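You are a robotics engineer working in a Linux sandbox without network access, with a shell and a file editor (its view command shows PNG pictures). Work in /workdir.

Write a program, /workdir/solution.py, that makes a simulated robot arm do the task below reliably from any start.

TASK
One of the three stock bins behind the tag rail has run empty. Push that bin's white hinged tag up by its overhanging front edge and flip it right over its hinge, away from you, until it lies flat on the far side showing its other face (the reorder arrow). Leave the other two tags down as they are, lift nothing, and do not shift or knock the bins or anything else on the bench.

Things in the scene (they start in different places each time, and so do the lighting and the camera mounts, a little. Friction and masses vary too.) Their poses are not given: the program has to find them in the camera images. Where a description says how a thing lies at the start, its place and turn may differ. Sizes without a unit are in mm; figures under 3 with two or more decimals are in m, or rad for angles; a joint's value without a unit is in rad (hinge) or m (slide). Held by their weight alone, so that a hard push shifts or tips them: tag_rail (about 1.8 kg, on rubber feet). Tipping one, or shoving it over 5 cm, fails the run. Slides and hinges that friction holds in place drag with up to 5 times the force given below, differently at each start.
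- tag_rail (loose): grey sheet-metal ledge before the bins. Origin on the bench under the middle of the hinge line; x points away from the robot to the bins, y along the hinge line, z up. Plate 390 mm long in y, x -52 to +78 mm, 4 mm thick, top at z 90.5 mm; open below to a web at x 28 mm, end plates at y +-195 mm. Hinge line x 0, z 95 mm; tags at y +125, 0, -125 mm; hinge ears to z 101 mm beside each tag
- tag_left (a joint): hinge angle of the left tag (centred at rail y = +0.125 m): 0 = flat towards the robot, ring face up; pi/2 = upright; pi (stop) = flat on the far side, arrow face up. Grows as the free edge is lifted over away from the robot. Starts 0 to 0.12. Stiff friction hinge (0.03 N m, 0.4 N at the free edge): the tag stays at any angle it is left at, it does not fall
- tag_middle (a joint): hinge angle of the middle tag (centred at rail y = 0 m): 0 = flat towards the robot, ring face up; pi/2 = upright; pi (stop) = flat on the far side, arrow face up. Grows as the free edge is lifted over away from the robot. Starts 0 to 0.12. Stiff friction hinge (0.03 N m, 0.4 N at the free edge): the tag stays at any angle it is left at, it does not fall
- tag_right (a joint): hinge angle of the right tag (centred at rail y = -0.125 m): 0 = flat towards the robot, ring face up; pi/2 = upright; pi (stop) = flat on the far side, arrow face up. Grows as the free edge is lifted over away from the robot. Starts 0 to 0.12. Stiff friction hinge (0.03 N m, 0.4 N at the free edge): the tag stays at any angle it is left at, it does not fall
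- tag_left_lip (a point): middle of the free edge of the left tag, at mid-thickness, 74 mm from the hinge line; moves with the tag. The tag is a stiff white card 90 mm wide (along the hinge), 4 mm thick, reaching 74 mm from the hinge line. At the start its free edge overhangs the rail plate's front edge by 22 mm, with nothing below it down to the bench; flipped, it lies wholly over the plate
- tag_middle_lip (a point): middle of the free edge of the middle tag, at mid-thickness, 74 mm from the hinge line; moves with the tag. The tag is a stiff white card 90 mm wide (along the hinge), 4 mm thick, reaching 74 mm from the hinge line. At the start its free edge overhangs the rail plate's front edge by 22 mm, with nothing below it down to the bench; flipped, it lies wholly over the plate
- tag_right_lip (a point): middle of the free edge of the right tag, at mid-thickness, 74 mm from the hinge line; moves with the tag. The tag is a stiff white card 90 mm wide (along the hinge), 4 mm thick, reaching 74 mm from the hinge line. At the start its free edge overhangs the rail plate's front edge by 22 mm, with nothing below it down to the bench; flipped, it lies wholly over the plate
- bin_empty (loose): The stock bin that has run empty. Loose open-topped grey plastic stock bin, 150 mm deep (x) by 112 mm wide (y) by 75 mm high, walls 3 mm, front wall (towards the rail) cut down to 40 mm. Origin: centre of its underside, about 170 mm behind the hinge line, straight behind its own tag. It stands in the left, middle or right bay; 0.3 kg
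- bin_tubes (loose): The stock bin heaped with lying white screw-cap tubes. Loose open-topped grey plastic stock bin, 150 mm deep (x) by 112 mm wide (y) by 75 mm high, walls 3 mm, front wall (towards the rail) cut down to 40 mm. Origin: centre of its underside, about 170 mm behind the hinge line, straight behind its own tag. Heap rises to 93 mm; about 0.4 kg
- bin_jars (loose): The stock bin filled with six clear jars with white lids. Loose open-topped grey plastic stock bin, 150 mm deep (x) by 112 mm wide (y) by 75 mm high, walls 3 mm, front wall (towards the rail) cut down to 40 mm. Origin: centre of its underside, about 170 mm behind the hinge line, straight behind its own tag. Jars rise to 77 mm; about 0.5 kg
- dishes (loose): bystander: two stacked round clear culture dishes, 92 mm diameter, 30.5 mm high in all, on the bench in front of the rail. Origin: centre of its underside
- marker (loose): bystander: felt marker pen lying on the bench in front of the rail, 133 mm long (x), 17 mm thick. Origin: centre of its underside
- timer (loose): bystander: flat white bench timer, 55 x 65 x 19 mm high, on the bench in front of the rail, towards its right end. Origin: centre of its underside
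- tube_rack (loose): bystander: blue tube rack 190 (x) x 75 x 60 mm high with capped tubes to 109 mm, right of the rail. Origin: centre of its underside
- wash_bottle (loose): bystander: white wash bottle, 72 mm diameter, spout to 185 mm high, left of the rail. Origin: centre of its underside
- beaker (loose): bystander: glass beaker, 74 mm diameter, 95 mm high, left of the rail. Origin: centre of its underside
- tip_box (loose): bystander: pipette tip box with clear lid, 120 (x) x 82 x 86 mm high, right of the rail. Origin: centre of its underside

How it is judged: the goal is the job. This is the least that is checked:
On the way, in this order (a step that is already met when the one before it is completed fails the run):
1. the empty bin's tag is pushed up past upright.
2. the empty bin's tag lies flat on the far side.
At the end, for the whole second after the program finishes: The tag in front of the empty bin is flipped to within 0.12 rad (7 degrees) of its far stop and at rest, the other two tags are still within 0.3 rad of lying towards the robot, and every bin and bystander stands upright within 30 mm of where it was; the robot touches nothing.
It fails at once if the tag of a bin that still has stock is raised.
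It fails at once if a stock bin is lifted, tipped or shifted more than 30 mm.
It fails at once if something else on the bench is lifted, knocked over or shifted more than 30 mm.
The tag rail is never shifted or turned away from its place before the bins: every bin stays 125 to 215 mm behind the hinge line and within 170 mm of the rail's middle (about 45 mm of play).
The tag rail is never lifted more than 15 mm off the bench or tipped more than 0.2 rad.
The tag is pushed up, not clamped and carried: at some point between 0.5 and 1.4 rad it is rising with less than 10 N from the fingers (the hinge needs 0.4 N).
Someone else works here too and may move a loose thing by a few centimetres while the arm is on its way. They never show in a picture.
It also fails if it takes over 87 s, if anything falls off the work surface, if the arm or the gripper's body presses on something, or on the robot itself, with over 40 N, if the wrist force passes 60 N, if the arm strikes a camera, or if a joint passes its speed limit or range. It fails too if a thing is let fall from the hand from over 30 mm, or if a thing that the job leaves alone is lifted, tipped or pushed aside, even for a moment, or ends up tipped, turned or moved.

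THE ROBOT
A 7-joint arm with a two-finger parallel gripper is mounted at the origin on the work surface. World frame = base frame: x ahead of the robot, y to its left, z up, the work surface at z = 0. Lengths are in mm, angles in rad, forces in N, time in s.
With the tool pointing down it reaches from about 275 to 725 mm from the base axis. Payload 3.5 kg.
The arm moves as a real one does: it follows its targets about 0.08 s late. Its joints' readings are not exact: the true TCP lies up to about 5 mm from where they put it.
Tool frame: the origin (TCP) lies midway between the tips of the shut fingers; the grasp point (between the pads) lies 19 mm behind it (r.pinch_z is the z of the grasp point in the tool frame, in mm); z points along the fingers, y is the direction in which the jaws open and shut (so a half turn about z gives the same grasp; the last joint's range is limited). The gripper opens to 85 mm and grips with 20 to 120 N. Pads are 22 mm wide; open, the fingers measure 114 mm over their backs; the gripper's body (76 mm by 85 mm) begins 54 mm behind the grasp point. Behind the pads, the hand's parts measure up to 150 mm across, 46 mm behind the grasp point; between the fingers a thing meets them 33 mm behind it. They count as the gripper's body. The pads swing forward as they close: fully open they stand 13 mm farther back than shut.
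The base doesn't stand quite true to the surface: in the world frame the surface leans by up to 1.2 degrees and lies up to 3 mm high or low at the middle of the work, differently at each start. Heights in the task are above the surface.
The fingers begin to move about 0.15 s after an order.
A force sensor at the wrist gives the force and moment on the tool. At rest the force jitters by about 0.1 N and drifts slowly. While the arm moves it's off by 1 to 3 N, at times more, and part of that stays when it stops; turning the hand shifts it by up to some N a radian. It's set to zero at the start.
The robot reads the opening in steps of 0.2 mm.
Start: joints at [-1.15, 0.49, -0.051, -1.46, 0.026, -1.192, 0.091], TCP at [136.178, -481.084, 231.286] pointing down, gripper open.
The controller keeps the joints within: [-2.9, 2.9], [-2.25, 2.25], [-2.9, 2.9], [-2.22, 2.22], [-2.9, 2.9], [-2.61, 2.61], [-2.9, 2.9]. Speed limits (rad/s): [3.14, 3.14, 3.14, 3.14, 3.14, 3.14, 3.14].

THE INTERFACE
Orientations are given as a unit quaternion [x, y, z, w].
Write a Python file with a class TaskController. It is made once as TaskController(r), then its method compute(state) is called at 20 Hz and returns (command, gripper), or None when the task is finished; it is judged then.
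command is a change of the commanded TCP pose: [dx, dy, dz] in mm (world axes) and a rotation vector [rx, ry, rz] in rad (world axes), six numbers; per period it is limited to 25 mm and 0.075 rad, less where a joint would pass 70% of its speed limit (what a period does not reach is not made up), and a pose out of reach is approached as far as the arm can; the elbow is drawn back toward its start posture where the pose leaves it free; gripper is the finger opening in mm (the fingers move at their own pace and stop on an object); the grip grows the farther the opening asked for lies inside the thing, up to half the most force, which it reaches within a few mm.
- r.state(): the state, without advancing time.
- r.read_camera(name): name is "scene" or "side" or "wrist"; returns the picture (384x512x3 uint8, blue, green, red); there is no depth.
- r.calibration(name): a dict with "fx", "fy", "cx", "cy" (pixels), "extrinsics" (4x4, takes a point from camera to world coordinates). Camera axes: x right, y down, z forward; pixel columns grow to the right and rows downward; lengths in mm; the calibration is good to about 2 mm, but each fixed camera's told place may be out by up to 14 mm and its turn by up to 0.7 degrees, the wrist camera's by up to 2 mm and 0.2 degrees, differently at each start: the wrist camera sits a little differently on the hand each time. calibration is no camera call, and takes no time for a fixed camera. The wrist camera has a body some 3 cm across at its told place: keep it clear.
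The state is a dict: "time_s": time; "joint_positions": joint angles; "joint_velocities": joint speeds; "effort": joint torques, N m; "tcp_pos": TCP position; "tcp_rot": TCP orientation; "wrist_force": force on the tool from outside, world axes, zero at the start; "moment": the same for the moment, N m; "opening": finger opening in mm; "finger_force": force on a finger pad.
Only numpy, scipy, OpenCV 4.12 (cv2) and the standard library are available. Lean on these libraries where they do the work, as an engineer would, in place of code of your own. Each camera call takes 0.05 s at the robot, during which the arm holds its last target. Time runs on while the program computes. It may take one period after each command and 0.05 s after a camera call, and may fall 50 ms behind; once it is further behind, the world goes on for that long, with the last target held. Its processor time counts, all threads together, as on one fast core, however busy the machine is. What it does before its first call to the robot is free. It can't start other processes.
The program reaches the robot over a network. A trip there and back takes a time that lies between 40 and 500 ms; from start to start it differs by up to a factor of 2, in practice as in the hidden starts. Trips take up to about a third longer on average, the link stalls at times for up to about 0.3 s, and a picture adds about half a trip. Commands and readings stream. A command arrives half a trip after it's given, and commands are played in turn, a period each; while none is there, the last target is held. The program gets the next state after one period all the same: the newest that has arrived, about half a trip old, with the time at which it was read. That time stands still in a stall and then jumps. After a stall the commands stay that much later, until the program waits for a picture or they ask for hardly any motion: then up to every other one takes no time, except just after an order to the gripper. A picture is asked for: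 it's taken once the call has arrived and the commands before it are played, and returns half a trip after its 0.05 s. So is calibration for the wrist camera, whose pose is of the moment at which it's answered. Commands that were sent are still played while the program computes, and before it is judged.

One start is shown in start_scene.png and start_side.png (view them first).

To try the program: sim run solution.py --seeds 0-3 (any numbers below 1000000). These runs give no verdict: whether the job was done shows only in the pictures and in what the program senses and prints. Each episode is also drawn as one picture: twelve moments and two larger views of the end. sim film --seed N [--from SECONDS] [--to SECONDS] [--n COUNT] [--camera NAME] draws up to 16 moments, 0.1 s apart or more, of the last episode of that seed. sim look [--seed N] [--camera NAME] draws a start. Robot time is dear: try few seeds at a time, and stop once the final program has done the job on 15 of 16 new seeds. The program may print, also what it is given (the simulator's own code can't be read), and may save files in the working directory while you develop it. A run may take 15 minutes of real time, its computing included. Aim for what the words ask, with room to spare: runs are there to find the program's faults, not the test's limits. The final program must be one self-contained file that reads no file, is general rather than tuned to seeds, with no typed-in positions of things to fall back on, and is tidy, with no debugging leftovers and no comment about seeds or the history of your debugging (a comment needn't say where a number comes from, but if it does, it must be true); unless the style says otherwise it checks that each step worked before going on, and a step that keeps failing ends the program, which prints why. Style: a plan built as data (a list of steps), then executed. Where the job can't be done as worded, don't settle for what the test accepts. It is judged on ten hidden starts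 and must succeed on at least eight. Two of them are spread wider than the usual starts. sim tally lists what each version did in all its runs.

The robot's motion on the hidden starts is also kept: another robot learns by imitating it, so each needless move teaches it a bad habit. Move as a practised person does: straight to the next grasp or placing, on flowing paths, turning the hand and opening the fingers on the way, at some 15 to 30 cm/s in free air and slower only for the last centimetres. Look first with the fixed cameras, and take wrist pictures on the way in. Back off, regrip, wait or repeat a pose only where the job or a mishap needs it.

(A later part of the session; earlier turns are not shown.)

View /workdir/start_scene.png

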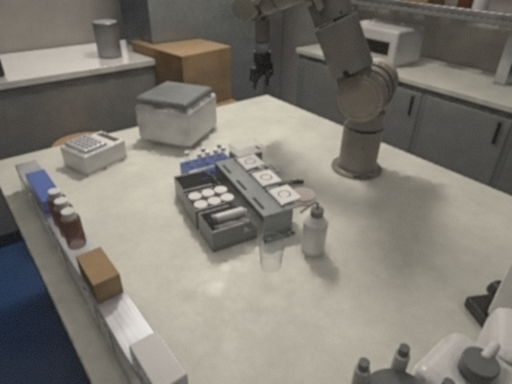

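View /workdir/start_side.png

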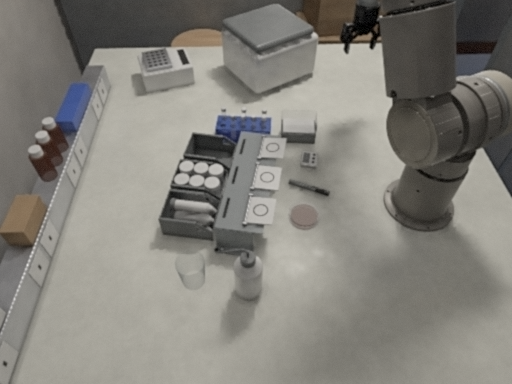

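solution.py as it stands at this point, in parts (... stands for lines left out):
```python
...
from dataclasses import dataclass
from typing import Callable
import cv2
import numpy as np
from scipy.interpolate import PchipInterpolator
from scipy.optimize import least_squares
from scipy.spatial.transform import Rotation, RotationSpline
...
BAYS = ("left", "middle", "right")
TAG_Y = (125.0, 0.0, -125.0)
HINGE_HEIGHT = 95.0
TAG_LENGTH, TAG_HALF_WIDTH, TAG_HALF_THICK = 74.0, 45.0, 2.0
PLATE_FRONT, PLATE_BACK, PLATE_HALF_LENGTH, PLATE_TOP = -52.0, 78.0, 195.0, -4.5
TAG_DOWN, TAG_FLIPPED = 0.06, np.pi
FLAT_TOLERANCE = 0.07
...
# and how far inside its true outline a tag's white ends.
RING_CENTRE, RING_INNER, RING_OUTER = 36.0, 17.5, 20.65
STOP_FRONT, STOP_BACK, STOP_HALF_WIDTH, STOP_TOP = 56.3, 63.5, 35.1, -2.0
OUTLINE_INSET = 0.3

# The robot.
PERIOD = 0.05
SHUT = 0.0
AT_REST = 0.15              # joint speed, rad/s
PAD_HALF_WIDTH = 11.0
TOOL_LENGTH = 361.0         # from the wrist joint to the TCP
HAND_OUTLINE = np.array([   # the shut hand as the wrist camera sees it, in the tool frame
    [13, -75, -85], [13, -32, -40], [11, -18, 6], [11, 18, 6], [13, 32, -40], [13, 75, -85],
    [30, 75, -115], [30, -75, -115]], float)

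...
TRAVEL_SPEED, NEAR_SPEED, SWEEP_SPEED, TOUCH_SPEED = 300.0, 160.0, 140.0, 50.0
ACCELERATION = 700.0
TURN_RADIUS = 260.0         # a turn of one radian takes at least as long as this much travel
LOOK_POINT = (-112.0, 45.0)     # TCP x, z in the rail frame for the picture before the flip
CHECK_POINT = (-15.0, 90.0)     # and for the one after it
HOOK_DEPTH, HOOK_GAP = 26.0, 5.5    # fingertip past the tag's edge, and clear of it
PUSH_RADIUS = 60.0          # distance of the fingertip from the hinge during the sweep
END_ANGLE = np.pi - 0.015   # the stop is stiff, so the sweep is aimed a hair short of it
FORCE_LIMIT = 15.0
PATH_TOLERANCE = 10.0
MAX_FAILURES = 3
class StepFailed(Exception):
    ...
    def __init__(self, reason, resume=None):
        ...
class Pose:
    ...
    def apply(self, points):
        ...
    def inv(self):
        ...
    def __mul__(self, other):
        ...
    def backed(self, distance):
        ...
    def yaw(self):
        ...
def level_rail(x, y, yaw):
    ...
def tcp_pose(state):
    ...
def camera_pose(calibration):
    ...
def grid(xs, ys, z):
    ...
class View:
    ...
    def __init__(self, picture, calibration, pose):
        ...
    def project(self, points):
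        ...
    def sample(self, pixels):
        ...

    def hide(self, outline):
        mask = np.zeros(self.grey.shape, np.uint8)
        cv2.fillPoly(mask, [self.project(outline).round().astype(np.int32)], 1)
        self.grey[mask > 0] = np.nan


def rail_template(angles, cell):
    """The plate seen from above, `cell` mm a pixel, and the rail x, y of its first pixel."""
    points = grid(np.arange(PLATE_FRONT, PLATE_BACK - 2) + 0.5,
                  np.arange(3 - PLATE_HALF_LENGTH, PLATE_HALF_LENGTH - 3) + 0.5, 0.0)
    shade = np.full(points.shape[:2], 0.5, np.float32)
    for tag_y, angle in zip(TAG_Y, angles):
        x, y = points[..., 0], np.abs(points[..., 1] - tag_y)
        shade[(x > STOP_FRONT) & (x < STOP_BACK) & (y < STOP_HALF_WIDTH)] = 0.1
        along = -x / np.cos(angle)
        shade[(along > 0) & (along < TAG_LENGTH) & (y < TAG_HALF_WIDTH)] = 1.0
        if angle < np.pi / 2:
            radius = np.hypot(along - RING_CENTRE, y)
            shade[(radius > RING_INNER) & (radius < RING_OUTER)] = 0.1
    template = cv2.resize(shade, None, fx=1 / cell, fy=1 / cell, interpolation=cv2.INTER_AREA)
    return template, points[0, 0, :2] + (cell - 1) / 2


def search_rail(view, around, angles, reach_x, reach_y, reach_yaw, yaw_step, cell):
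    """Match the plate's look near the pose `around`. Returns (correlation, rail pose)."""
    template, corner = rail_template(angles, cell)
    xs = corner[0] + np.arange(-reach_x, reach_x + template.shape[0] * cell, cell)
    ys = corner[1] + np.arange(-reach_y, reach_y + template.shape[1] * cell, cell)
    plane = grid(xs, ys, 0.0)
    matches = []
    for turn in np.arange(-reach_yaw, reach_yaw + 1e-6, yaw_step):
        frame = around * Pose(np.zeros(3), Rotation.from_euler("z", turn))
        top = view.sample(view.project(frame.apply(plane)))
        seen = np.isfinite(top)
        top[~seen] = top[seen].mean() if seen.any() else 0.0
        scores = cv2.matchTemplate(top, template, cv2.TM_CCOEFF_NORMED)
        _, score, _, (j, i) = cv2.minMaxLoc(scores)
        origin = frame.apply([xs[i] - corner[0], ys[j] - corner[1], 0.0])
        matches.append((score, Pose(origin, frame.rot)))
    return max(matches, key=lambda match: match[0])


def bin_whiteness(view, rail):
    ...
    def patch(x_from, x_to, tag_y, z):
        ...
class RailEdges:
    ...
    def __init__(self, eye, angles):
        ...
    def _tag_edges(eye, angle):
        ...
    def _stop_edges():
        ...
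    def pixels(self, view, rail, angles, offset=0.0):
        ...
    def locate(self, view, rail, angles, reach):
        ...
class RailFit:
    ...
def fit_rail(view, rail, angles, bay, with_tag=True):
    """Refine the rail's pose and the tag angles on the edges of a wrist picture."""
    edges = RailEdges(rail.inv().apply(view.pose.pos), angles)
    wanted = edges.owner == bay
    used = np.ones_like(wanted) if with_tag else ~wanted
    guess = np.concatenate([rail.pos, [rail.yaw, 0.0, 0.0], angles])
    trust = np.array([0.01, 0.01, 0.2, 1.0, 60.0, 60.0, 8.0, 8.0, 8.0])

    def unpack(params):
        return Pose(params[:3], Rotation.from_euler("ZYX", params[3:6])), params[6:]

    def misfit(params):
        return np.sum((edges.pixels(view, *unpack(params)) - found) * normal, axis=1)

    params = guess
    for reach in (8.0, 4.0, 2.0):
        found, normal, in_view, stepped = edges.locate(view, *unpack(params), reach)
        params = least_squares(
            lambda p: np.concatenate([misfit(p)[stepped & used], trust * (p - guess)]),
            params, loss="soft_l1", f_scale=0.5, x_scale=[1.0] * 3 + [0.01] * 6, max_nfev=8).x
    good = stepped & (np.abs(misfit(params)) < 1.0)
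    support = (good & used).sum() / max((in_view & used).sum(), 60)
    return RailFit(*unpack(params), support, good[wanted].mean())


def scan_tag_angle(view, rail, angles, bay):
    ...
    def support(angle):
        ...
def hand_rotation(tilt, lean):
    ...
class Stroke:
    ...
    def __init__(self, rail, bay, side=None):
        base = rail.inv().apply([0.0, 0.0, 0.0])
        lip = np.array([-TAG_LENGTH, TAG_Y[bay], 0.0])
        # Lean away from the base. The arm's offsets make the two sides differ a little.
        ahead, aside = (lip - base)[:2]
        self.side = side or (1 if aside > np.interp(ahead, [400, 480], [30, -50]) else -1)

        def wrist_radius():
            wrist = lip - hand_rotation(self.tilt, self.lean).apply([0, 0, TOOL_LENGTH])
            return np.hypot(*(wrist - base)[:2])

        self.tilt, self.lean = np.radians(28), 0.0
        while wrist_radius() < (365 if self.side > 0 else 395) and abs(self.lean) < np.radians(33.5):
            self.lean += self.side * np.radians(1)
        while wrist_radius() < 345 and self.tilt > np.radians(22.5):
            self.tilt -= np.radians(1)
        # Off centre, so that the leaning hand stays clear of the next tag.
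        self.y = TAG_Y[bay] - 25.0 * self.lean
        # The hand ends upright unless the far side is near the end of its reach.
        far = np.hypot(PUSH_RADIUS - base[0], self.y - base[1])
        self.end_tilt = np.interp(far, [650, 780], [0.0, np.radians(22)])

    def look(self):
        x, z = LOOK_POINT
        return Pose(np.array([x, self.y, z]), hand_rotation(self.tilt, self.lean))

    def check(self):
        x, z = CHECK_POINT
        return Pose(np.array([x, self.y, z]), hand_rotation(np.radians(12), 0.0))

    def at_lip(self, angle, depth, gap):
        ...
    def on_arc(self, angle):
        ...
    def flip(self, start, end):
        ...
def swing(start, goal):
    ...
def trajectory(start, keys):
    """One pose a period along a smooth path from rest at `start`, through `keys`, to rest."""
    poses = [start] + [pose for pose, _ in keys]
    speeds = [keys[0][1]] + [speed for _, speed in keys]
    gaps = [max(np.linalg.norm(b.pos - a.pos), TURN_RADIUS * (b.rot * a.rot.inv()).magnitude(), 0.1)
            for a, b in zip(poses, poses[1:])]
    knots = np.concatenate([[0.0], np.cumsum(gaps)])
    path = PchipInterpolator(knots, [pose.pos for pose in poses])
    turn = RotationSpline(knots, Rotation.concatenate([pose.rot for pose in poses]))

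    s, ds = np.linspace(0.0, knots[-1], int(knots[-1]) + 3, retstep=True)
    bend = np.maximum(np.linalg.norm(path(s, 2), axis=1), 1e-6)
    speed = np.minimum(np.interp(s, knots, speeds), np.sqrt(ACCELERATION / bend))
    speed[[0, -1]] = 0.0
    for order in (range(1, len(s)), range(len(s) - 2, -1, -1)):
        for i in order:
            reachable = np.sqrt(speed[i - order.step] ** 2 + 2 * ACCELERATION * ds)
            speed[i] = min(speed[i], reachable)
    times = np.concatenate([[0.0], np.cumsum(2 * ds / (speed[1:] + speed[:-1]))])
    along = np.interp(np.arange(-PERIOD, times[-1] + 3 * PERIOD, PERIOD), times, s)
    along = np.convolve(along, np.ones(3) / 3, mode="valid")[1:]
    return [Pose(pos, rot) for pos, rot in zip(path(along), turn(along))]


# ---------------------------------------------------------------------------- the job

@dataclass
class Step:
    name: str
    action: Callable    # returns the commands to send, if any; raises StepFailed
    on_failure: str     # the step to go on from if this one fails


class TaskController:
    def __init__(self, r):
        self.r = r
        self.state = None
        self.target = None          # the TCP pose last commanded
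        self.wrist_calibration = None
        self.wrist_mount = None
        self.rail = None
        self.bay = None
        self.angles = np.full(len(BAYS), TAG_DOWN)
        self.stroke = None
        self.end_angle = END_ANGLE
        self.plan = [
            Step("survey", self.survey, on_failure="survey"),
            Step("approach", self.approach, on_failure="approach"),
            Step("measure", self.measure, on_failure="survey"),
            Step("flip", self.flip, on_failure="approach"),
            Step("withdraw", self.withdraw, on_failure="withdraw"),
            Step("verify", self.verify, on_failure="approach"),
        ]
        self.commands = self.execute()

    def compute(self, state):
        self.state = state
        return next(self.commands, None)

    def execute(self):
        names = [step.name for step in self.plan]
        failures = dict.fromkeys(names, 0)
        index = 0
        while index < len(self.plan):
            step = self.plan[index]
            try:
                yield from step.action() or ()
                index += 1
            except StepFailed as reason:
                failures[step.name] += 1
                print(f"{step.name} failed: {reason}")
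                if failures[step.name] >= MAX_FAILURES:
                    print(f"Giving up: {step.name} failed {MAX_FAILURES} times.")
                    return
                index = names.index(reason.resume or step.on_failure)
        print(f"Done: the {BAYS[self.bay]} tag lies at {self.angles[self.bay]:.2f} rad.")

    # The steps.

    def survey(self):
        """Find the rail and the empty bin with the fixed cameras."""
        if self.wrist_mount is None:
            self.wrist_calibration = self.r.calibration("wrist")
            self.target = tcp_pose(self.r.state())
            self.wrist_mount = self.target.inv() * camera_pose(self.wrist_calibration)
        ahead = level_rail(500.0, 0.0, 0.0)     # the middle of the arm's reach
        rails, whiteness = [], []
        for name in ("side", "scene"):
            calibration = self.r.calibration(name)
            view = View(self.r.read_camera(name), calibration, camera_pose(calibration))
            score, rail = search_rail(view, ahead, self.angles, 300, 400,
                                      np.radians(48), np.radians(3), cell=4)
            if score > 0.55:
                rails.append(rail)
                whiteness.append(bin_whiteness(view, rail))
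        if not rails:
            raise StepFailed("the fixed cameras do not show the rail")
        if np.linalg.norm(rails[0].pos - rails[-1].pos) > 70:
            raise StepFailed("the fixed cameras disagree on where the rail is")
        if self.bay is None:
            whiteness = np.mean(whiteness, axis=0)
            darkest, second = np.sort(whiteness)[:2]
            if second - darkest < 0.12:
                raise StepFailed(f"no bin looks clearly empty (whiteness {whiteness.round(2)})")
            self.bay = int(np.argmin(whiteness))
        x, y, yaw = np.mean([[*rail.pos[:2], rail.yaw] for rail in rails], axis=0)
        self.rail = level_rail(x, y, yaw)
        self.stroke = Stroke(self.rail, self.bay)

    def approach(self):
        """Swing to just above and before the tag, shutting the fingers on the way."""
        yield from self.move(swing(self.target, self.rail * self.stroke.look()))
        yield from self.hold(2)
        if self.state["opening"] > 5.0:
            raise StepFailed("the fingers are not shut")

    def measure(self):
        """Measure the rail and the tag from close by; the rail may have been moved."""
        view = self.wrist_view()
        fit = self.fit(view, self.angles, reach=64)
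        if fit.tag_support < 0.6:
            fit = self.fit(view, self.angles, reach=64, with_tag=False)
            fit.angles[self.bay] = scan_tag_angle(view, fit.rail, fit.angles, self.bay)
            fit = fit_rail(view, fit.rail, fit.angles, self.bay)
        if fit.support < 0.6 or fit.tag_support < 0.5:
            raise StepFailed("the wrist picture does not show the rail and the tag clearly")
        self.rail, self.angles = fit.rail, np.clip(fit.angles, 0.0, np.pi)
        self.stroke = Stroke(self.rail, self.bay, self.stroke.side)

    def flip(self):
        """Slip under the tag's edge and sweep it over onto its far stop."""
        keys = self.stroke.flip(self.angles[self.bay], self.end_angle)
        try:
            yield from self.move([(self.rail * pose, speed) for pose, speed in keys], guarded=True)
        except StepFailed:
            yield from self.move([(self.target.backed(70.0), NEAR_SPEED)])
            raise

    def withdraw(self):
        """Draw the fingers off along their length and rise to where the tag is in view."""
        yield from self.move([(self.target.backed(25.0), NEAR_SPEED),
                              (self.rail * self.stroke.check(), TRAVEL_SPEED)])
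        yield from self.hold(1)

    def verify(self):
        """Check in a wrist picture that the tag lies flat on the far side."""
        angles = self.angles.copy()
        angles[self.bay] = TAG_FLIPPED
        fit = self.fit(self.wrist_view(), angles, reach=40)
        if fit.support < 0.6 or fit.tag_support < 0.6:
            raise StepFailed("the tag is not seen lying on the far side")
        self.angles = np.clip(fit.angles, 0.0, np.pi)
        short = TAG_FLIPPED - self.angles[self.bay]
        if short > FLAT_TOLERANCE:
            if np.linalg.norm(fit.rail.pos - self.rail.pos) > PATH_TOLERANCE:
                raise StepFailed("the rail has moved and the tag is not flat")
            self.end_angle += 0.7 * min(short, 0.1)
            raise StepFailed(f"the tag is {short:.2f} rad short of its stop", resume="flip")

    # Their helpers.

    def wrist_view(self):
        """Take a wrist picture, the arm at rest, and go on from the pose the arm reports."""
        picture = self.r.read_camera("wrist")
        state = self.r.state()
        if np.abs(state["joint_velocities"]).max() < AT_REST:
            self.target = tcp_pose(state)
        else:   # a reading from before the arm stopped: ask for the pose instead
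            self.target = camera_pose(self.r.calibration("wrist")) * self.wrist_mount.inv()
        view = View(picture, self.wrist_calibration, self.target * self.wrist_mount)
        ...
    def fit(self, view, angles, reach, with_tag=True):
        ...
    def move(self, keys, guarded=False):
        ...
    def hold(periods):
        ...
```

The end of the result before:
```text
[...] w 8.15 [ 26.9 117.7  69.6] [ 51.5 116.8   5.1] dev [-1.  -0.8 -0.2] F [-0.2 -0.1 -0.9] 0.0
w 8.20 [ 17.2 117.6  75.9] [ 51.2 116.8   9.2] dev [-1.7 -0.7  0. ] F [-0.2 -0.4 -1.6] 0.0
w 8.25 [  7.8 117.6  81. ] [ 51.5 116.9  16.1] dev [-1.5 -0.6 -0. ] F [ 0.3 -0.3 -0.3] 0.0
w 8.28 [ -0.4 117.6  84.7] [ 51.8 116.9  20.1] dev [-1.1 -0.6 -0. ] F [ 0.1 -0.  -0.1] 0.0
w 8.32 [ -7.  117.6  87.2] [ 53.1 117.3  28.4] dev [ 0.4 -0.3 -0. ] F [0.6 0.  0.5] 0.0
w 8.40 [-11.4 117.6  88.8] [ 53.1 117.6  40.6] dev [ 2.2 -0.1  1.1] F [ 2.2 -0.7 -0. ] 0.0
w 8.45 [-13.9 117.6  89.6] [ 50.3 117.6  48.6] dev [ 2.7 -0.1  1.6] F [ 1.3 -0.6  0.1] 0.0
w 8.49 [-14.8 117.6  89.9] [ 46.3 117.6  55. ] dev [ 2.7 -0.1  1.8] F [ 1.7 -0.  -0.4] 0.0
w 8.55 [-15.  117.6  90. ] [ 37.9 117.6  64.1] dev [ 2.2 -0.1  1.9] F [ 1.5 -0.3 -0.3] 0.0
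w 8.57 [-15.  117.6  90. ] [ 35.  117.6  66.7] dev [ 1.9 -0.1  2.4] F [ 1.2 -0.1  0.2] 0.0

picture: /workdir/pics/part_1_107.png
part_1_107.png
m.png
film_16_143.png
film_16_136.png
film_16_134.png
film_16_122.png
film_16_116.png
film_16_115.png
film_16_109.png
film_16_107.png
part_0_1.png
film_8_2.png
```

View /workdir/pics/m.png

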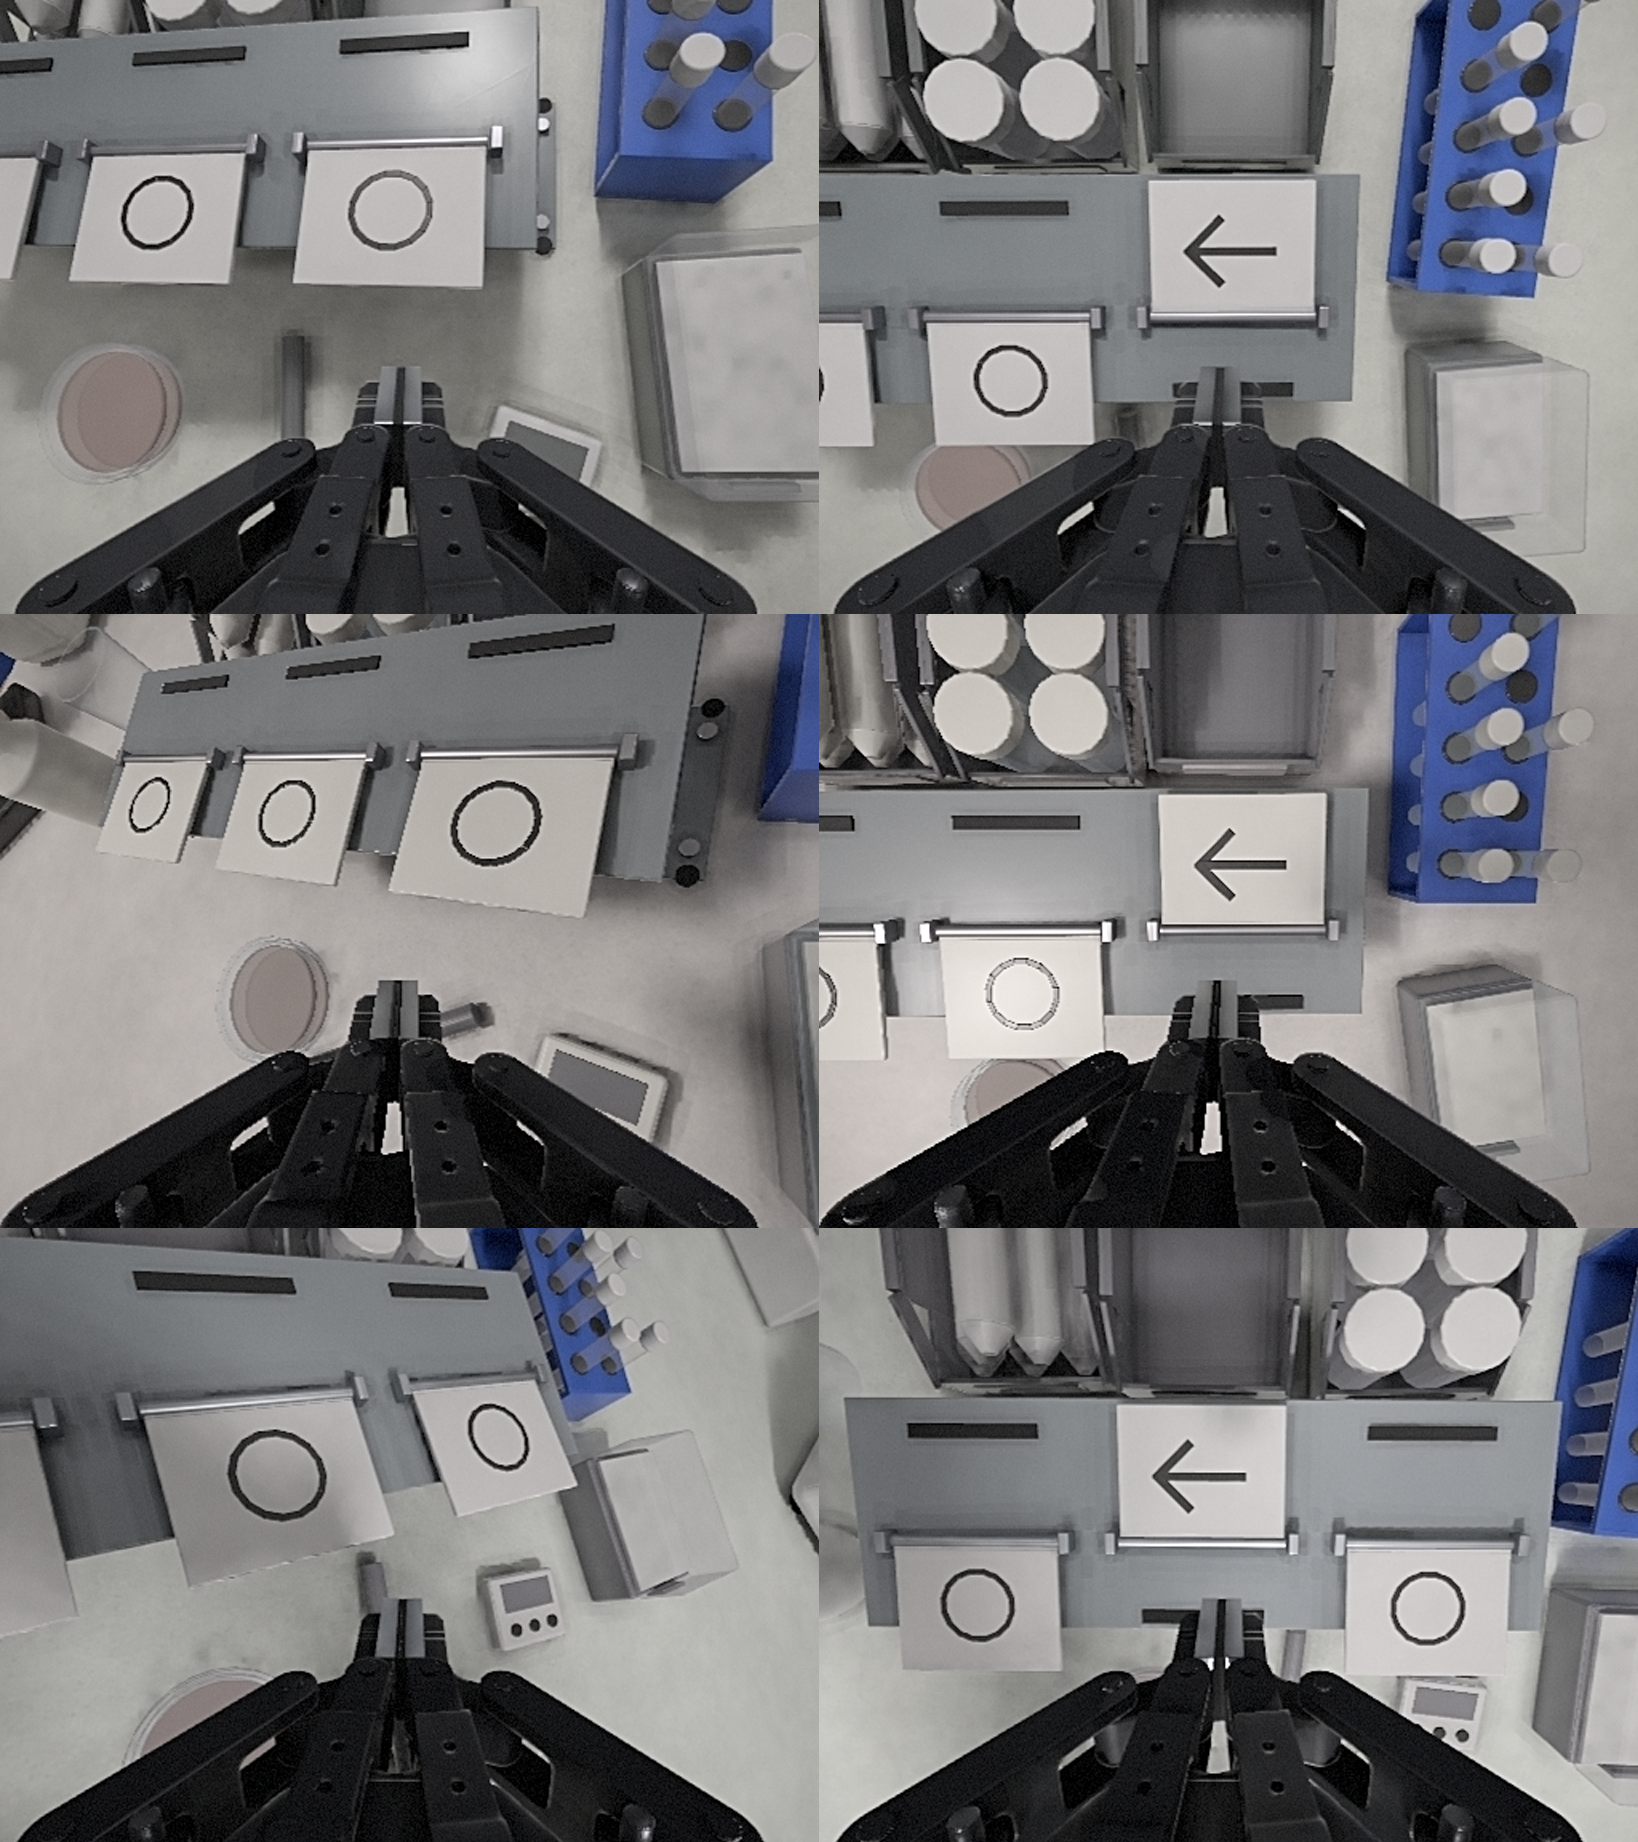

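```bash
cd /workdir; sim film --seed 115 --from 0.5 --to 3.5 --n 16 --camera side; sim film --seed 2 --from 0.5 --to 4.3 --n 16 --camera side; python3 - <<'E'
import cv2,numpy as np,glob,os
o=[]
for s in (115,2):
    f=max(glob.glob(f'pics/part_*_{s}.png'),key=os.path.getmtime);im=cv2.imread(f).astype('f4');h,w=im.shape[0]//4,im.shape[1]//4
    T=[im[i*h:(i+1)*h,j*w:(j+1)*w] for i in range(4) for j in range(4)]
    g=[t[80:170,85:150].mean(2) for t in T]
    print(s,[np.round(cv2.phaseCorrelate(g[0],x)[0],1).tolist() for x in g])
E
```

View /workdir/pics/part_1_107.png

```text
picture: /workdir/pics/part_2_115.png
picture: /workdir/pics/part_3_2.png
115 [[0.0, 0.0], [0.0, 0.0], [-0.0, 0.0], [-0.0, 0.0], [0.0, 0.0], [-0.0, 0.0], [-0.0, 0.0], [-0.0, 0.0], [-0.0, 0.0], [-0.0, 0.0], [-0.0, -0.0], [-0.0, -0.0], [-0.0, -0.0], [-0.0, -0.0], [-0.0, -0.0], [-0.0, -0.0]]
2 [[0.0, 0.0], [0.0, -0.0], [-0.0, -0.0], [0.0, 0.0], [-0.0, 0.0], [-0.0, 0.0], [-0.0, 0.0], [-0.0, 0.0], [-0.0, 0.0], [-0.0, -0.0], [-0.0, -0.0], [-0.0, 0.0], [-0.0, 0.0], [-0.0, 0.0], [-0.0, 0.0], [-0.0, 0.0]]
```

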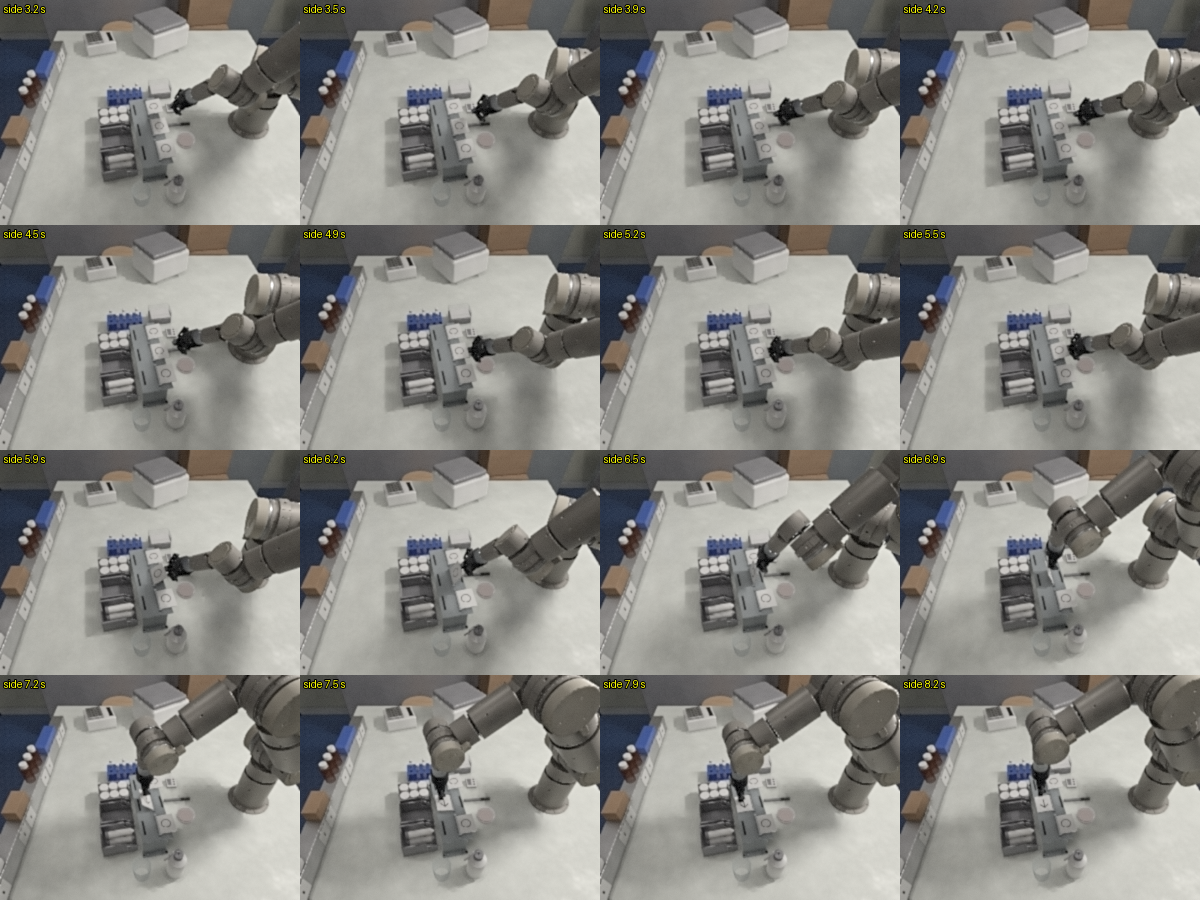

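```bash
cd /workdir; python3 - <<'E'
s=open('solution.py').read()
def rep(a,b):
    global s
    assert s.count(a)==1,a
    s=s.replace(a,b)
rep("(365 if","(375 if");rep("25.0 * self.lean","38.0 * self.lean")
rep("for reach in (8.0, 4.0, 2.0):","for reach in (8.0, 4.0, 3.0, 2.0):")
open('solution.py','w').write(s)
E
cat > dev/tv3.py <<'E'
import sys;sys.path.insert(0,'.')
from solution import *
import pickle,glob
from multiprocessing import Pool
np.set_printoptions(precision=2,suppress=True,linewidth=200,threshold=99999)
def one(f):
    g=np.random.default_rng(1);out=[]
    D=pickle.load(open(f,'rb'));rail=Pose(D['measure'][0],Rotation.from_quat(D['measure'][1]))
    k=np.abs(rail.inv().apply(D['w'][0][4])[1]-np.array(TAG_Y)).argmin()
    for i,w in enumerate(D['w'][:2]):
        A=np.full(3,.06);A[k]=[.06,np.pi][i]
        def mk(im):
            v=View(im,w[1],Pose(w[2],Rotation.from_quat(w[3])));v.hide(Pose(w[4],Rotation.from_quat(w[5])).apply(HAND_OUTLINE));return v
        C=TaskController.__new__(TaskController);C.bay=k;C.rail=rail
        v=mk(w[0]);F0=C.fit(v,A,40);out.append([i,-1,0,0,0,F0.angles[k],F0.support,F0.tag_support])
        for t in range(16):
            im=w[0].astype('f4')
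            if t>=4:
                c=v.project(rail.apply([g.uniform(-70,70),TAG_Y[k]+g.uniform(-80,80),0]));Y,X=np.mgrid[:384,:512]
                a=np.clip(1.2*np.exp(-((X-c[0])**2+(Y-c[1])**2)/2/g.uniform(30,65)**2),0,1)[...,None]
                im=im*(1-a)+a*(225+g.normal(0,2,im.shape))
            C.rail=level_rail(*(rail.pos[:2]+g.uniform(-1,1,2)*[45,10][i]),rail.yaw+g.uniform(-1,1)*[.2,.03][i])
            F=C.fit(mk(im.clip(0,255).astype('u1')),A,[64,40][i]);e=F0.rail.inv().apply(F.rail.apply([0,TAG_Y[k],0]))-[0,TAG_Y[k],0]
            out.append([i,t>=4,*e,F.angles[k]-F0.angles[k],F.support,F.tag_support])
    return out
o=np.concatenate(Pool(4).map(one,sorted(glob.glob('data/r_*'))))
print(o[(o[:,1]==-1)&(o[:,0]==1)][:,5:].T)
for i in(0,1):
  for gl in(0,1):
    m=o[(o[:,0]==i)&(o[:,1]==gl)];print(i,gl,len(m));print(np.percentile(np.abs(m[:,2:]),[0,10,50,90,100],axis=0))
    bad=m[(abs(m[:,2:5]).max(1)>2.5)|(abs(m[:,5])>.05)];print('bad',len(bad));print(bad[:25])
E
OMP_NUM_THREADS=1 python3 dev/tv3.py
```

```text
[[3.15 3.13 3.14 3.14 3.13 3.1  3.14 3.13 3.14 3.1  3.11]
 [1.   0.86 0.96 0.99 1.   0.86 0.93 0.97 1.   0.99 1.  ]
 [1.   1.   1.   1.   1.   0.82 1.   1.   1.   1.   1.  ]]
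0 0 44
[[0.   0.   0.   0.   0.92 1.  ]
 [0.   0.   0.   0.   0.93 1.  ]
 [0.   0.   0.01 0.   0.96 1.  ]
 [0.01 0.01 0.04 0.   1.   1.  ]
 [0.02 0.02 0.05 0.   1.   1.  ]]
bad 0
[]
0 1 132
[[ 0.    0.    0.    0.    0.08  0.03]
 [ 0.    0.    0.01  0.    0.43  0.18]
 [ 0.03  0.02  0.06  0.    0.91  0.89]
 [14.58  2.55  0.75  0.01  0.97  1.  ]
 [74.81 91.13 10.54  0.23  1.    1.  ]]
bad 16
[[  0.     1.    74.81 -23.7  -10.54   0.02   0.27   0.07]
 [  0.     1.    33.64  -4.77   1.22  -0.03   0.38   0.14]
 [  0.     1.    38.63  -7.81   2.78  -0.09   0.34   0.1 ]
 [  0.     1.    41.27  19.09 -10.41   0.14   0.28   0.03]
 [  0.     1.    16.67   5.22   1.34  -0.     0.28   0.17]
 [  0.     1.    14.91   4.13   1.33   0.01   0.43   0.14]
 [  0.     1.    41.2   17.55   3.72   0.16   0.43   0.17]
 [  0.     1.    14.64   3.46   2.83   0.01   0.43   0.12]
 [  0.     1.    19.91   0.55  -0.42   0.07   0.24   0.25]
 [  0.     1.    -1.34  10.03  -0.76  -0.02   0.31   0.68]
 [  0.     1.   -38.88   4.57   1.18   0.     0.31   0.11]
 [  0.     1.   -39.68   2.55  -3.9    0.01   0.33   0.1 ]
 [  0.     1.    14.06  -2.53   3.94   0.02   0.47   0.11]
 [  0.     1.    42.23 -20.82  -1.27   0.04   0.3    0.03]
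 [  0.     1.    42.21 -19.79  -0.74  -0.04   0.33   0.04]
 [  0.     1.   -58.6   91.13  -5.26   0.23   0.08   0.04]]
1 0 44
[[0.   0.   0.   0.   0.86 0.82]
 [0.   0.   0.   0.   0.86 1.  ]
 [0.   0.   0.01 0.   0.99 1.  ]
 [0.   0.01 0.04 0.   1.   1.  ]
 [0.01 0.01 0.13 0.   1.   1.  ]]
bad 0
[]
1 1 132
[[ 0.    0.    0.    0.    0.09  0.03]
 [ 0.    0.    0.01  0.    0.78  0.6 ]
 [ 0.01  0.02  0.04  0.    0.93  0.9 ]
 [ 1.25  0.38  0.75  0.02  1.    1.  ]
 [40.47 37.25 12.33  0.21  1.    1.  ]]
bad 13
[[  1.     1.   -23.32   5.88   3.31   0.17   0.44   0.03]
 [  1.     1.   -30.58  24.75   3.15   0.03   0.22   0.12]
 [  1.     1.     2.3  -10.11   9.66  -0.08   0.12   0.25]
 [  1.     1.    -3.36  33.6   -0.21  -0.01   0.09   0.1 ]
 [  1.     1.   -22.6  -37.25   2.74  -0.15   0.12   0.17]
 [  1.     1.    -6.04  -7.02   2.48  -0.01   0.11   0.15]
 [  1.     1.     2.36  -0.79   3.43  -0.05   0.81   0.62]
 [  1.     1.     2.21  -0.92   4.06  -0.06   0.8    0.62]
 [  1.     1.    -5.97 -23.11  -0.7    0.02   0.18   0.12]
 [  1.     1.   -31.84   0.09   4.9    0.07   0.28   0.28]
 [  1.     1.    -6.24 -24.83  12.33  -0.21   0.16   0.15]
 [  1.     1.   -40.47 -25.32  11.07  -0.07   0.26   0.3 ]
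 [  1.     1.   -19.01   3.56   0.12   0.05   0.34   0.03]]
```

```bash
cd /workdir; python3 - <<'E'
s=open('solution.py').read()
def rep(a,b):
    global s
    assert s.count(a)==1,a
    s=s.replace(a,b)
rep('''def rail_template(''','''def local_contrast(image, cell):
    """The image less its local mean, which takes out shade and glare; 0 where unseen."""
    seen = np.isfinite(image).astype(np.float32)
    image = np.nan_to_num(image)
    window = (round(28 / cell) | 1,) * 2
    return seen * (image - cv2.blur(image, window) / np.maximum(cv2.blur(seen, window), 1e-3))


def rail_template(''')
rep("return template, points","return local_contrast(template, cell), points")
rep('''        top = view.sample(view.project(frame.apply(plane)))
        seen = np.isfinite(top)
        top[~seen] = top[seen].mean() if seen.any() else 0.0
''','''        top = local_contrast(view.sample(view.project(frame.apply(plane))), cell)
        top += flat_floor
''')
rep('''    matches = []
''','''    # A faint checkerboard keeps blank regions from scoring as chance matches.
    flat_floor = np.where(np.indices(plane.shape[:2]).sum(axis=0) % 2, 3.0, -3.0)
    matches = []
''')
open('solution.py','w').write(s)
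E
cat > dev/tv4.py <<'E'
import sys;sys.path.insert(0,'.')
from solution import *
import pickle,glob,time
np.set_printoptions(precision=2,suppress=True,linewidth=200)
A=np.full(3,.06)
def fixed(im,c):
    v=View(im,c,camera_pose(c));t=time.time();s,r=search_rail(v,level_rail(500,0,0),A,300,400,np.radians(48),np.radians(3),4);t=time.time()-t
    w=bin_whiteness(v,r);v.hide(r.apply([[-80,-200,0],[-80,200,0],[80,200,0],[80,-200,0]]))
    s2,_=search_rail(v,level_rail(500,0,0),A,300,400,np.radians(48),np.radians(3),4)
    return s,s2,r,w,t
for f in sorted(glob.glob('data/p1*')):
    d=pickle.load(open(f,'rb'))
    for n in('scene','side'):
        s,s2,r,w,t=fixed(*d[n]);print(n,round(s,2),round(s2,2),r.pos,r.yaw,w,t)
for n in('side','scene'):
  c=d[n][1];o=[]
  for f in sorted(glob.glob(f'looks/{n}*')):
    s,s2,r,w,t=fixed(cv2.imread(f),c);o.append([s,s2,*np.sort(w),np.diff(np.sort(w))[0],w.argmin()])
  o=np.array(o);print(np.percentile(o,[0,5,50,100],axis=0));print(o[:,-1])
E
for s in $(seq 100 129); do f=$(sim look --seed $s --camera scene | awk '{print $2}'); mv $f looks/scene_$s.png; done
export OMP_NUM_THREADS=1; python3 dev/tv3.py; python3 dev/tv4.py
```

```text
[[3.15 3.13 3.14 3.14 3.13 3.1  3.14 3.13 3.14 3.1  3.11]
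 [1.   0.86 0.96 0.99 1.   0.86 0.93 0.97 1.   0.99 1.  ]
 [1.   1.   1.   1.   1.   0.82 1.   1.   1.   1.   1.  ]]
0 0 44
[[0.   0.   0.   0.   0.92 1.  ]
 [0.   0.   0.   0.   0.92 1.  ]
 [0.   0.   0.01 0.   0.96 1.  ]
 [0.01 0.01 0.04 0.   1.   1.  ]
 [0.02 0.02 0.05 0.   1.   1.  ]]
bad 0
[]
0 1 132
[[0.   0.   0.   0.   0.81 0.64]
 [0.   0.   0.01 0.   0.87 0.72]
 [0.02 0.02 0.05 0.   0.92 0.89]
 [0.08 0.07 0.17 0.01 0.97 1.  ]
 [0.27 0.28 0.48 0.02 1.   1.  ]]
bad 0
[]
1 0 44
[[0.   0.   0.   0.   0.86 0.82]
 [0.   0.   0.   0.   0.86 1.  ]
 [0.   0.   0.01 0.   0.99 1.  ]
 [0.   0.01 0.04 0.   1.   1.  ]
 [0.01 0.01 0.09 0.   1.   1.  ]]
bad 0
[]
1 1 132
[[0.   0.   0.   0.   0.74 0.6 ]
 [0.   0.   0.01 0.   0.84 0.65]
 [0.01 0.02 0.04 0.   0.93 0.91]
 [0.09 0.08 0.32 0.01 1.   1.  ]
 [2.36 0.92 4.06 0.06 1.   1.  ]]
bad 2
[[ 1.    1.    2.36 -0.79  3.43 -0.05  0.81  0.62]
 [ 1.    1.    2.21 -0.92  4.06 -0.06  0.8   0.62]]
scene 0.4 0.18 [ 486.34 -191.85   95.  ] -0.3665191429188096 [0.51 1.04 0.99] 0.14338064193725586
side 0.48 0.18 [ 503.84 -168.57   95.  ] -0.3665191429188096 [0.47 1.02 1.  ] 0.14406633377075195
scene 0.41 0.17 [ 534.14 -104.39   95.  ] -0.2617993877991499 [0.53 1.09 1.16] 0.15546894073486328
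side 0.49 0.19 [ 541.38 -118.59   95.  ] -0.3141592653589798 [0.54 1.08 1.11] 0.15531635284423828
scene 0.44 0.16 [579.13  93.01  95.  ] 0.3141592653589785 [1.05 0.45 1.04] 0.15181851387023926
side 0.67 0.17 [558.78  77.98  95.  ] 0.3141592653589785 [1.03 0.55 1.  ] 0.16099858283996582
[[0.38 0.16 0.3  0.77 0.85 0.3  0.  ]
 [0.47 0.17 0.32 0.84 0.95 0.4  0.  ]
 [0.58 0.2  0.48 0.99 1.05 0.5  1.  ]
 [0.7  0.24 0.66 1.14 1.28 0.71 2.  ]]
[0. 2. 0. 1. 0. 2. 0. 1. 1. 1. 0. 2. 0. 2. 0. 2. 2. 1. 2. 1. 0. 2. 2. 1. 2. 2. 0. 0. 1. 1. 0. 1. 0. 0. 1. 2. 0. 2. 0. 2. 1. 2. 1. 2. 2. 0. 2. 2. 2. 1. 2. 0. 2. 2. 2. 0. 0. 1. 1. 0.]
[[0.27 0.14 0.26 0.66 0.91 0.02 0.  ]
 [0.28 0.15 0.29 0.76 0.94 0.09 0.  ]
 [0.37 0.17 0.45 0.97 1.08 0.53 1.  ]
 [0.47 0.23 1.   1.09 1.32 0.64 2.  ]]
[0. 2. 0. 1. 0. 2. 0. 1. 1. 1. 0. 2. 0. 0. 0. 1. 2. 1. 2. 1. 1. 1. 2. 1. 2. 2. 0. 1. 1. 1.]
```

```bash
cd /workdir; python3 - <<'E'
s=open('solution.py').read()
def rep(a,b):
    global s
    assert s.count(a)==1,a
    s=s.replace(a,b)
rep("def local_contrast(image, cell):","def local_contrast(image, window=(17, 17)):")
rep("    window = (round(28 / cell) | 1,) * 2\n","")
rep("local_contrast(template, cell)","local_contrast(template)")
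rep("frame.apply(plane))), cell)\n        top += flat_floor","frame.apply(plane)))) + floor")
rep("flat_floor = np.where(np.indices(plane.shape[:2]).sum(axis=0) % 2, 3.0, -3.0)","floor = np.float32(np.where(np.indices(plane.shape[:2]).sum(axis=0) % 2, 3, -3))")
open('solution.py','w').write(s)
E
export OMP_NUM_THREADS=1; python3 dev/tv3.py | grep -A3 bad; python3 dev/tv4.py
```

```text
bad 0
[]
0 1 132
[[0.   0.   0.   0.   0.81 0.64]
--
bad 0
[]
1 0 44
[[0.   0.   0.   0.   0.86 0.82]
--
bad 0
[]
1 1 132
[[0.   0.   0.   0.   0.74 0.6 ]
--
bad 2
[[ 1.    1.    2.36 -0.79  3.43 -0.05  0.81  0.62]
 [ 1.    1.    2.21 -0.92  4.06 -0.06  0.8   0.62]]
scene 0.6 0.36 [ 486.34 -191.85   95.  ] -0.3665191429188096 [0.51 1.04 0.99] 0.1676487922668457
side 0.64 0.28 [ 503.84 -168.57   95.  ] -0.3665191429188096 [0.47 1.02 1.  ] 0.16674351692199707
scene 0.56 0.26 [ 535.18 -100.53   95.  ] -0.2617993877991499 [0.52 1.09 1.15] 0.15930724143981934
side 0.65 0.23 [ 539.8  -114.19   95.  ] -0.2617993877991499 [0.54 1.09 1.11] 0.17603659629821777
scene 0.63 0.25 [579.13  93.01  95.  ] 0.3141592653589785 [1.05 0.45 1.04] 0.1646420955657959
side 0.74 0.29 [558.78  77.98  95.  ] 0.3141592653589785 [1.03 0.55 1.  ] 0.16616606712341309
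[[0.51 0.24 0.3  0.79 0.85 0.3  0.  ]
 [0.6  0.25 0.31 0.84 0.95 0.4  0.  ]
 [0.7  0.29 0.48 0.99 1.05 0.51 1.  ]
 [0.77 0.35 0.66 1.14 1.28 0.71 2.  ]]
[0. 2. 0. 1. 0. 2. 0. 1. 1. 1. 0. 2. 0. 2. 0. 2. 2. 1. 2. 1. 0. 2. 2. 1. 2. 2. 0. 0. 1. 1. 0. 1. 0. 0. 1. 2. 0. 2. 0. 2. 1. 2. 1. 2. 2. 0. 2. 2. 2. 1. 2. 0. 2. 2. 2. 0. 0. 1. 1. 0.]
[[0.37 0.26 0.26 0.66 0.92 0.03 0.  ]
 [0.39 0.26 0.3  0.77 0.94 0.05 0.  ]
 [0.47 0.3  0.46 0.97 1.09 0.48 1.  ]
 [0.66 0.34 0.9  1.1  1.32 0.68 2.  ]]
[2. 2. 1. 1. 0. 2. 0. 1. 1. 1. 1. 0. 0. 0. 0. 1. 2. 1. 2. 1. 1. 2. 2. 1. 2. 2. 0. 1. 1. 1.]
```

```bash
cd /workdir; python3 - <<'E'
s=open('solution.py').read()
def rep(a,b):
    global s
    assert s.count(a)==1,a
    s=s.replace(a,b)
rep("""        rails, whiteness = [], []
        for name in ("side", "scene"):
""","""        rails, whiteness, weights = [], [], []
        for name, weight in FIXED_CAMERAS:
""")
rep("""            if score > 0.55:
                rails.append(rail)
                whiteness.append(bin_whiteness(view, rail))
""","""            agrees = not rails or np.linalg.norm(rail.pos - rails[0].pos) < 60
            if score > 0.42 and agrees:
                rails.append(rail)
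                whiteness.append(bin_whiteness(view, rail))
                weights.append(weight)
""")
rep("""        if np.linalg.norm(rails[0].pos - rails[-1].pos) > 70:
            raise StepFailed("the fixed cameras disagree on where the rail is")
""","")
rep("np.mean(whiteness, axis=0)","np.average(whiteness, axis=0, weights=weights)")
rep("""SHUT = 0.0
""","""FIXED_CAMERAS = (("side", 2.0), ("scene", 1.0))   # best view first, with its say on the bins
SHUT = 0.0
""")
rep('''    def look(self):
        x, z = LOOK_POINT
        return Pose(np.array([x, self.y, z]), hand_rotation(self.tilt, self.lean))
''','''    def look(self, retries):
        """Where to take the wrist picture; each retry looks from a little higher and aside."""
        x, z = LOOK_POINT
        pos = np.array([x, self.y, z]) + retries * np.array([0.0, -25.0, 20.0])
        return Pose(pos, hand_rotation(self.tilt, self.lean))
''')
rep("""        yield from self.move(swing(self.target, self.rail * self.stroke.look()))
""","""        goal = self.rail * self.stroke.look(self.failures["measure"])
        yield from self.move(swing(self.target, goal))
""")
a=s.index("        self.commands = self.execute()");b=s.index("    # The steps.")
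s=s[:a]+'''        self.failures = {step.name: 0 for step in self.plan}
        self.commands = self.execute()

    def compute(self, state):
        self.state = state
        return next(self.commands, None)

    def execute(self):
        """Work through the plan until a picture has shown the tag flat on the far side."""
        names = [step.name for step in self.plan]
        index = 0
        while self.bay is None or self.shortfall() > FLAT_TOLERANCE:
            step = self.plan[index]
            try:
                yield from step.action() or ()
                index += 1
            except StepFailed as reason:
                self.failures[step.name] += 1
                print(f"{step.name} failed: {reason}")
                if self.failures[step.name] >= MAX_FAILURES:
                    print(f"Giving up: {step.name} failed {MAX_FAILURES} times.")
                    return
                index = names.index(reason.resume or step.on_failure)
        print(f"Done: the {BAYS[self.bay]} tag lies at {self.angles[self.bay]:.2f} rad.")

'''+s[b:]
rep("short = TAG_FLIPPED - self.angles[self.bay]","short = self.shortfall()")
rep("""    # Their helpers.

""","""    # Their helpers.

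    def shortfall(self):
        return TAG_FLIPPED - self.angles[self.bay]

""")
rep("fit.support < 0.6 or fit.tag_support < 0.6","fit.support < 0.6 or fit.tag_support < 0.55")
open('solution.py','w').write(s)
E
cat > dev/fault.txt <<'E'


_B2=TaskController
class TaskController(_B2):
    n=0
    def survey(s):
        super().survey()
        s.mode=MODES[s.bay]
        if not s.failures['measure']:
            s.rail=level_rail(s.rail.pos[0]+30,s.rail.pos[1]-30,s.rail.yaw+.12)
    def flip(s):
        s.n+=1;print('  mode',s.mode,s.n)
        if s.n==1:
            if s.mode=='miss':
                r=s.rail;s.rail=r*Pose(np.array([-14.,0,3]),Rotation.identity())
            if s.mode=='short': s.end_angle-=.11
            if s.mode=='half': s.end_angle=1.5
        yield from super().flip()
        if s.mode=='half':s.end_angle=END_ANGLE
E
(cat solution.py dev/wrap.txt; echo "MODES=['miss','half','short']"; cat dev/fault.txt) > dev/dbgf.py; sim run dev/dbgf.py --seeds 102,108,101 | grep -v drawn
```

```text
seed 102: ran (16.44 s, 0.47 s of it while the program computed)
  peaks (forces smoothed over 0.04 s; joint_speed as a share of its limit): {'wrist_N': 10.16, 'joint_speed': 0.56}
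  printed:
    survey t0.8 bay 0 [542.51  49.02  95.  ] [-2.12  0.    0.  ] ang [0.06 0.06 0.06] tilt/lean [28.  0.]
      qd 0.047  rebase [-0.23 -2.48  2.39]
      fit 0.93 1.00 [0.06 0.09 0.04]
    measure t4.5 bay 0 [514.81  96.86  93.02] [-7.33  0.47  0.56] ang [0.06 0.09 0.04] tilt/lean [28.  0.]
      mode miss 1
      qd 0.030  rebase [1.32 0.85 2.42]
      fit 0.82 0.38 [3.75 0.06 0.09]
    verify failed: the tag is not seen lying on the far side
      qd 0.016  rebase [-1.6  -1.49 -2.89]
      fit 0.94 1.00 [0.06 0.1  0.04]
    measure t10.5 bay 0 [515.07  96.77  92.86] [-7.3   0.54  0.89] ang [0.06 0.1  0.04] tilt/lean [28.  0.]
      mode miss 2
      qd 0.036  rebase [1.66 1.63 2.6 ]
      fit 0.99 1.00 [3.12 0.07 0.09]
    verify t15.1 bay 0 [515.07  96.77  92.86] [-7.3   0.54  0.89] ang [3.12 0.07 0.09] tilt/lean [28.  0.]
    Done: the left tag lies at 3.12 rad.
      flip maxF 3.8 elbow -2.16 key 542_49
      rise before touch 7.6, touchF 1.0, end z 4.0, end ff 3.7
seed 108: ran (15.32 s, 1.4 s of it while the program computed)
  peaks (forces smoothed over 0.04 s; joint_speed as a share of its limit): {'wrist_N': 6.45, 'joint_speed': 0.71}
  printed:
    survey t1.0 bay 1 [560.36 -47.27  95.  ] [0.88 0.   0.  ] ang [0.06 0.06 0.06] tilt/lean [28. 30.]
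      qd 0.016  rebase [0.46 2.1  2.71]
      fit 1.00 1.00 [0.06 0.09 0.09]
    measure t3.9 bay 1 [543.12  -3.73  96.15] [-5.4  -0.08  0.83] ang [0.06 0.09 0.09] tilt/lean [28. 26.]
      mode half 1
      qd 0.005  rebase [-1.42 -4.09  2.8 ]
      fit 0.79 0.00 [-0.02  3.01  0.06]
    verify failed: the tag is not seen lying on the far side
      qd 0.009  rebase [ 1.26  1.96 -1.45]
      fit 0.67 0.06 [0.11 0.05 0.08]
      fit 1.00 0.01 [0.1  0.09 0.08]
    measure failed: the wrist picture does not show the rail and the tag clearly
    survey t10.6 bay 1 [530.57 -15.28  95.  ] [-6.  0.  0.] ang [0.06 0.09 0.09] tilt/lean [28. 30.]
      qd 0.003  rebase [-0.73 -1.28 -0.1 ]
      fit 0.64 0.04 [0.06 0.13 0.08]
      fit 1.00 0.01 [0.06 0.09 0.08]
    measure failed: the wrist picture does not show the rail and the tag clearly
    survey t12.7 bay 1 [530.57 -15.28  95.  ] [-6.  0.  0.] ang [0.06 0.09 0.09] tilt/lean [28. 30.]
      qd 0.005  rebase [-0.52 -0.59  0.59]
      fit 0.67 0.04 [0.06 0.13 0.08]
      fit 1.00 0.03 [0.06 0.09 0.08]
    measure failed: the wrist picture does not show the rail and the tag clearly
    Giving up: measure failed 3 times.
      flip maxF 4.4 elbow -2.20 key 560_-47
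      rise before touch 14.9, touchF 1.7, end z 99.0, end ff 1.7
seed 101: ran (13.22 s, 0.47 s of it while the program computed)
  peaks (forces smoothed over 0.04 s; joint_speed as a share of its limit): {'wrist_N': 2.74, 'joint_speed': 0.48}
  printed:
    survey t1.2 bay 2 [619.35 -15.3   95.  ] [9.88 0.   0.  ] ang [0.06 0.06 0.06] tilt/lean [28. -8.]
      qd 0.012  rebase [-0.01 -3.53  2.65]
      fit 0.97 1.00 [0.06 0.01 0.05]
    measure t4.0 bay 2 [585.04  25.98  94.26] [ 4.3  -0.62 -1.07] ang [0.06 0.01 0.05] tilt/lean [28. -8.]
      mode short 1
      qd 0.022  rebase [ 1.2  -0.32  1.23]
      fit 0.99 1.00 [ 0.02 -0.01  3.02]
    verify failed: the tag is 0.12 rad short of its stop
      mode short 2
      qd 0.031  rebase [0.17 0.72 0.13]
      fit 1.00 1.00 [ 0.01 -0.01  3.14]
    verify t11.8 bay 2 [585.04  25.98  94.26] [ 4.3  -0.62 -1.07] ang [0.01 0.   3.14] tilt/lean [28. -8.]
    Done: the right tag lies at 3.14 rad.
      flip maxF 3.2 elbow -2.09 key 619_-15
      rise before touch 14.6, touchF 0.5, end z 2.4, end ff 0.9
3 run
```

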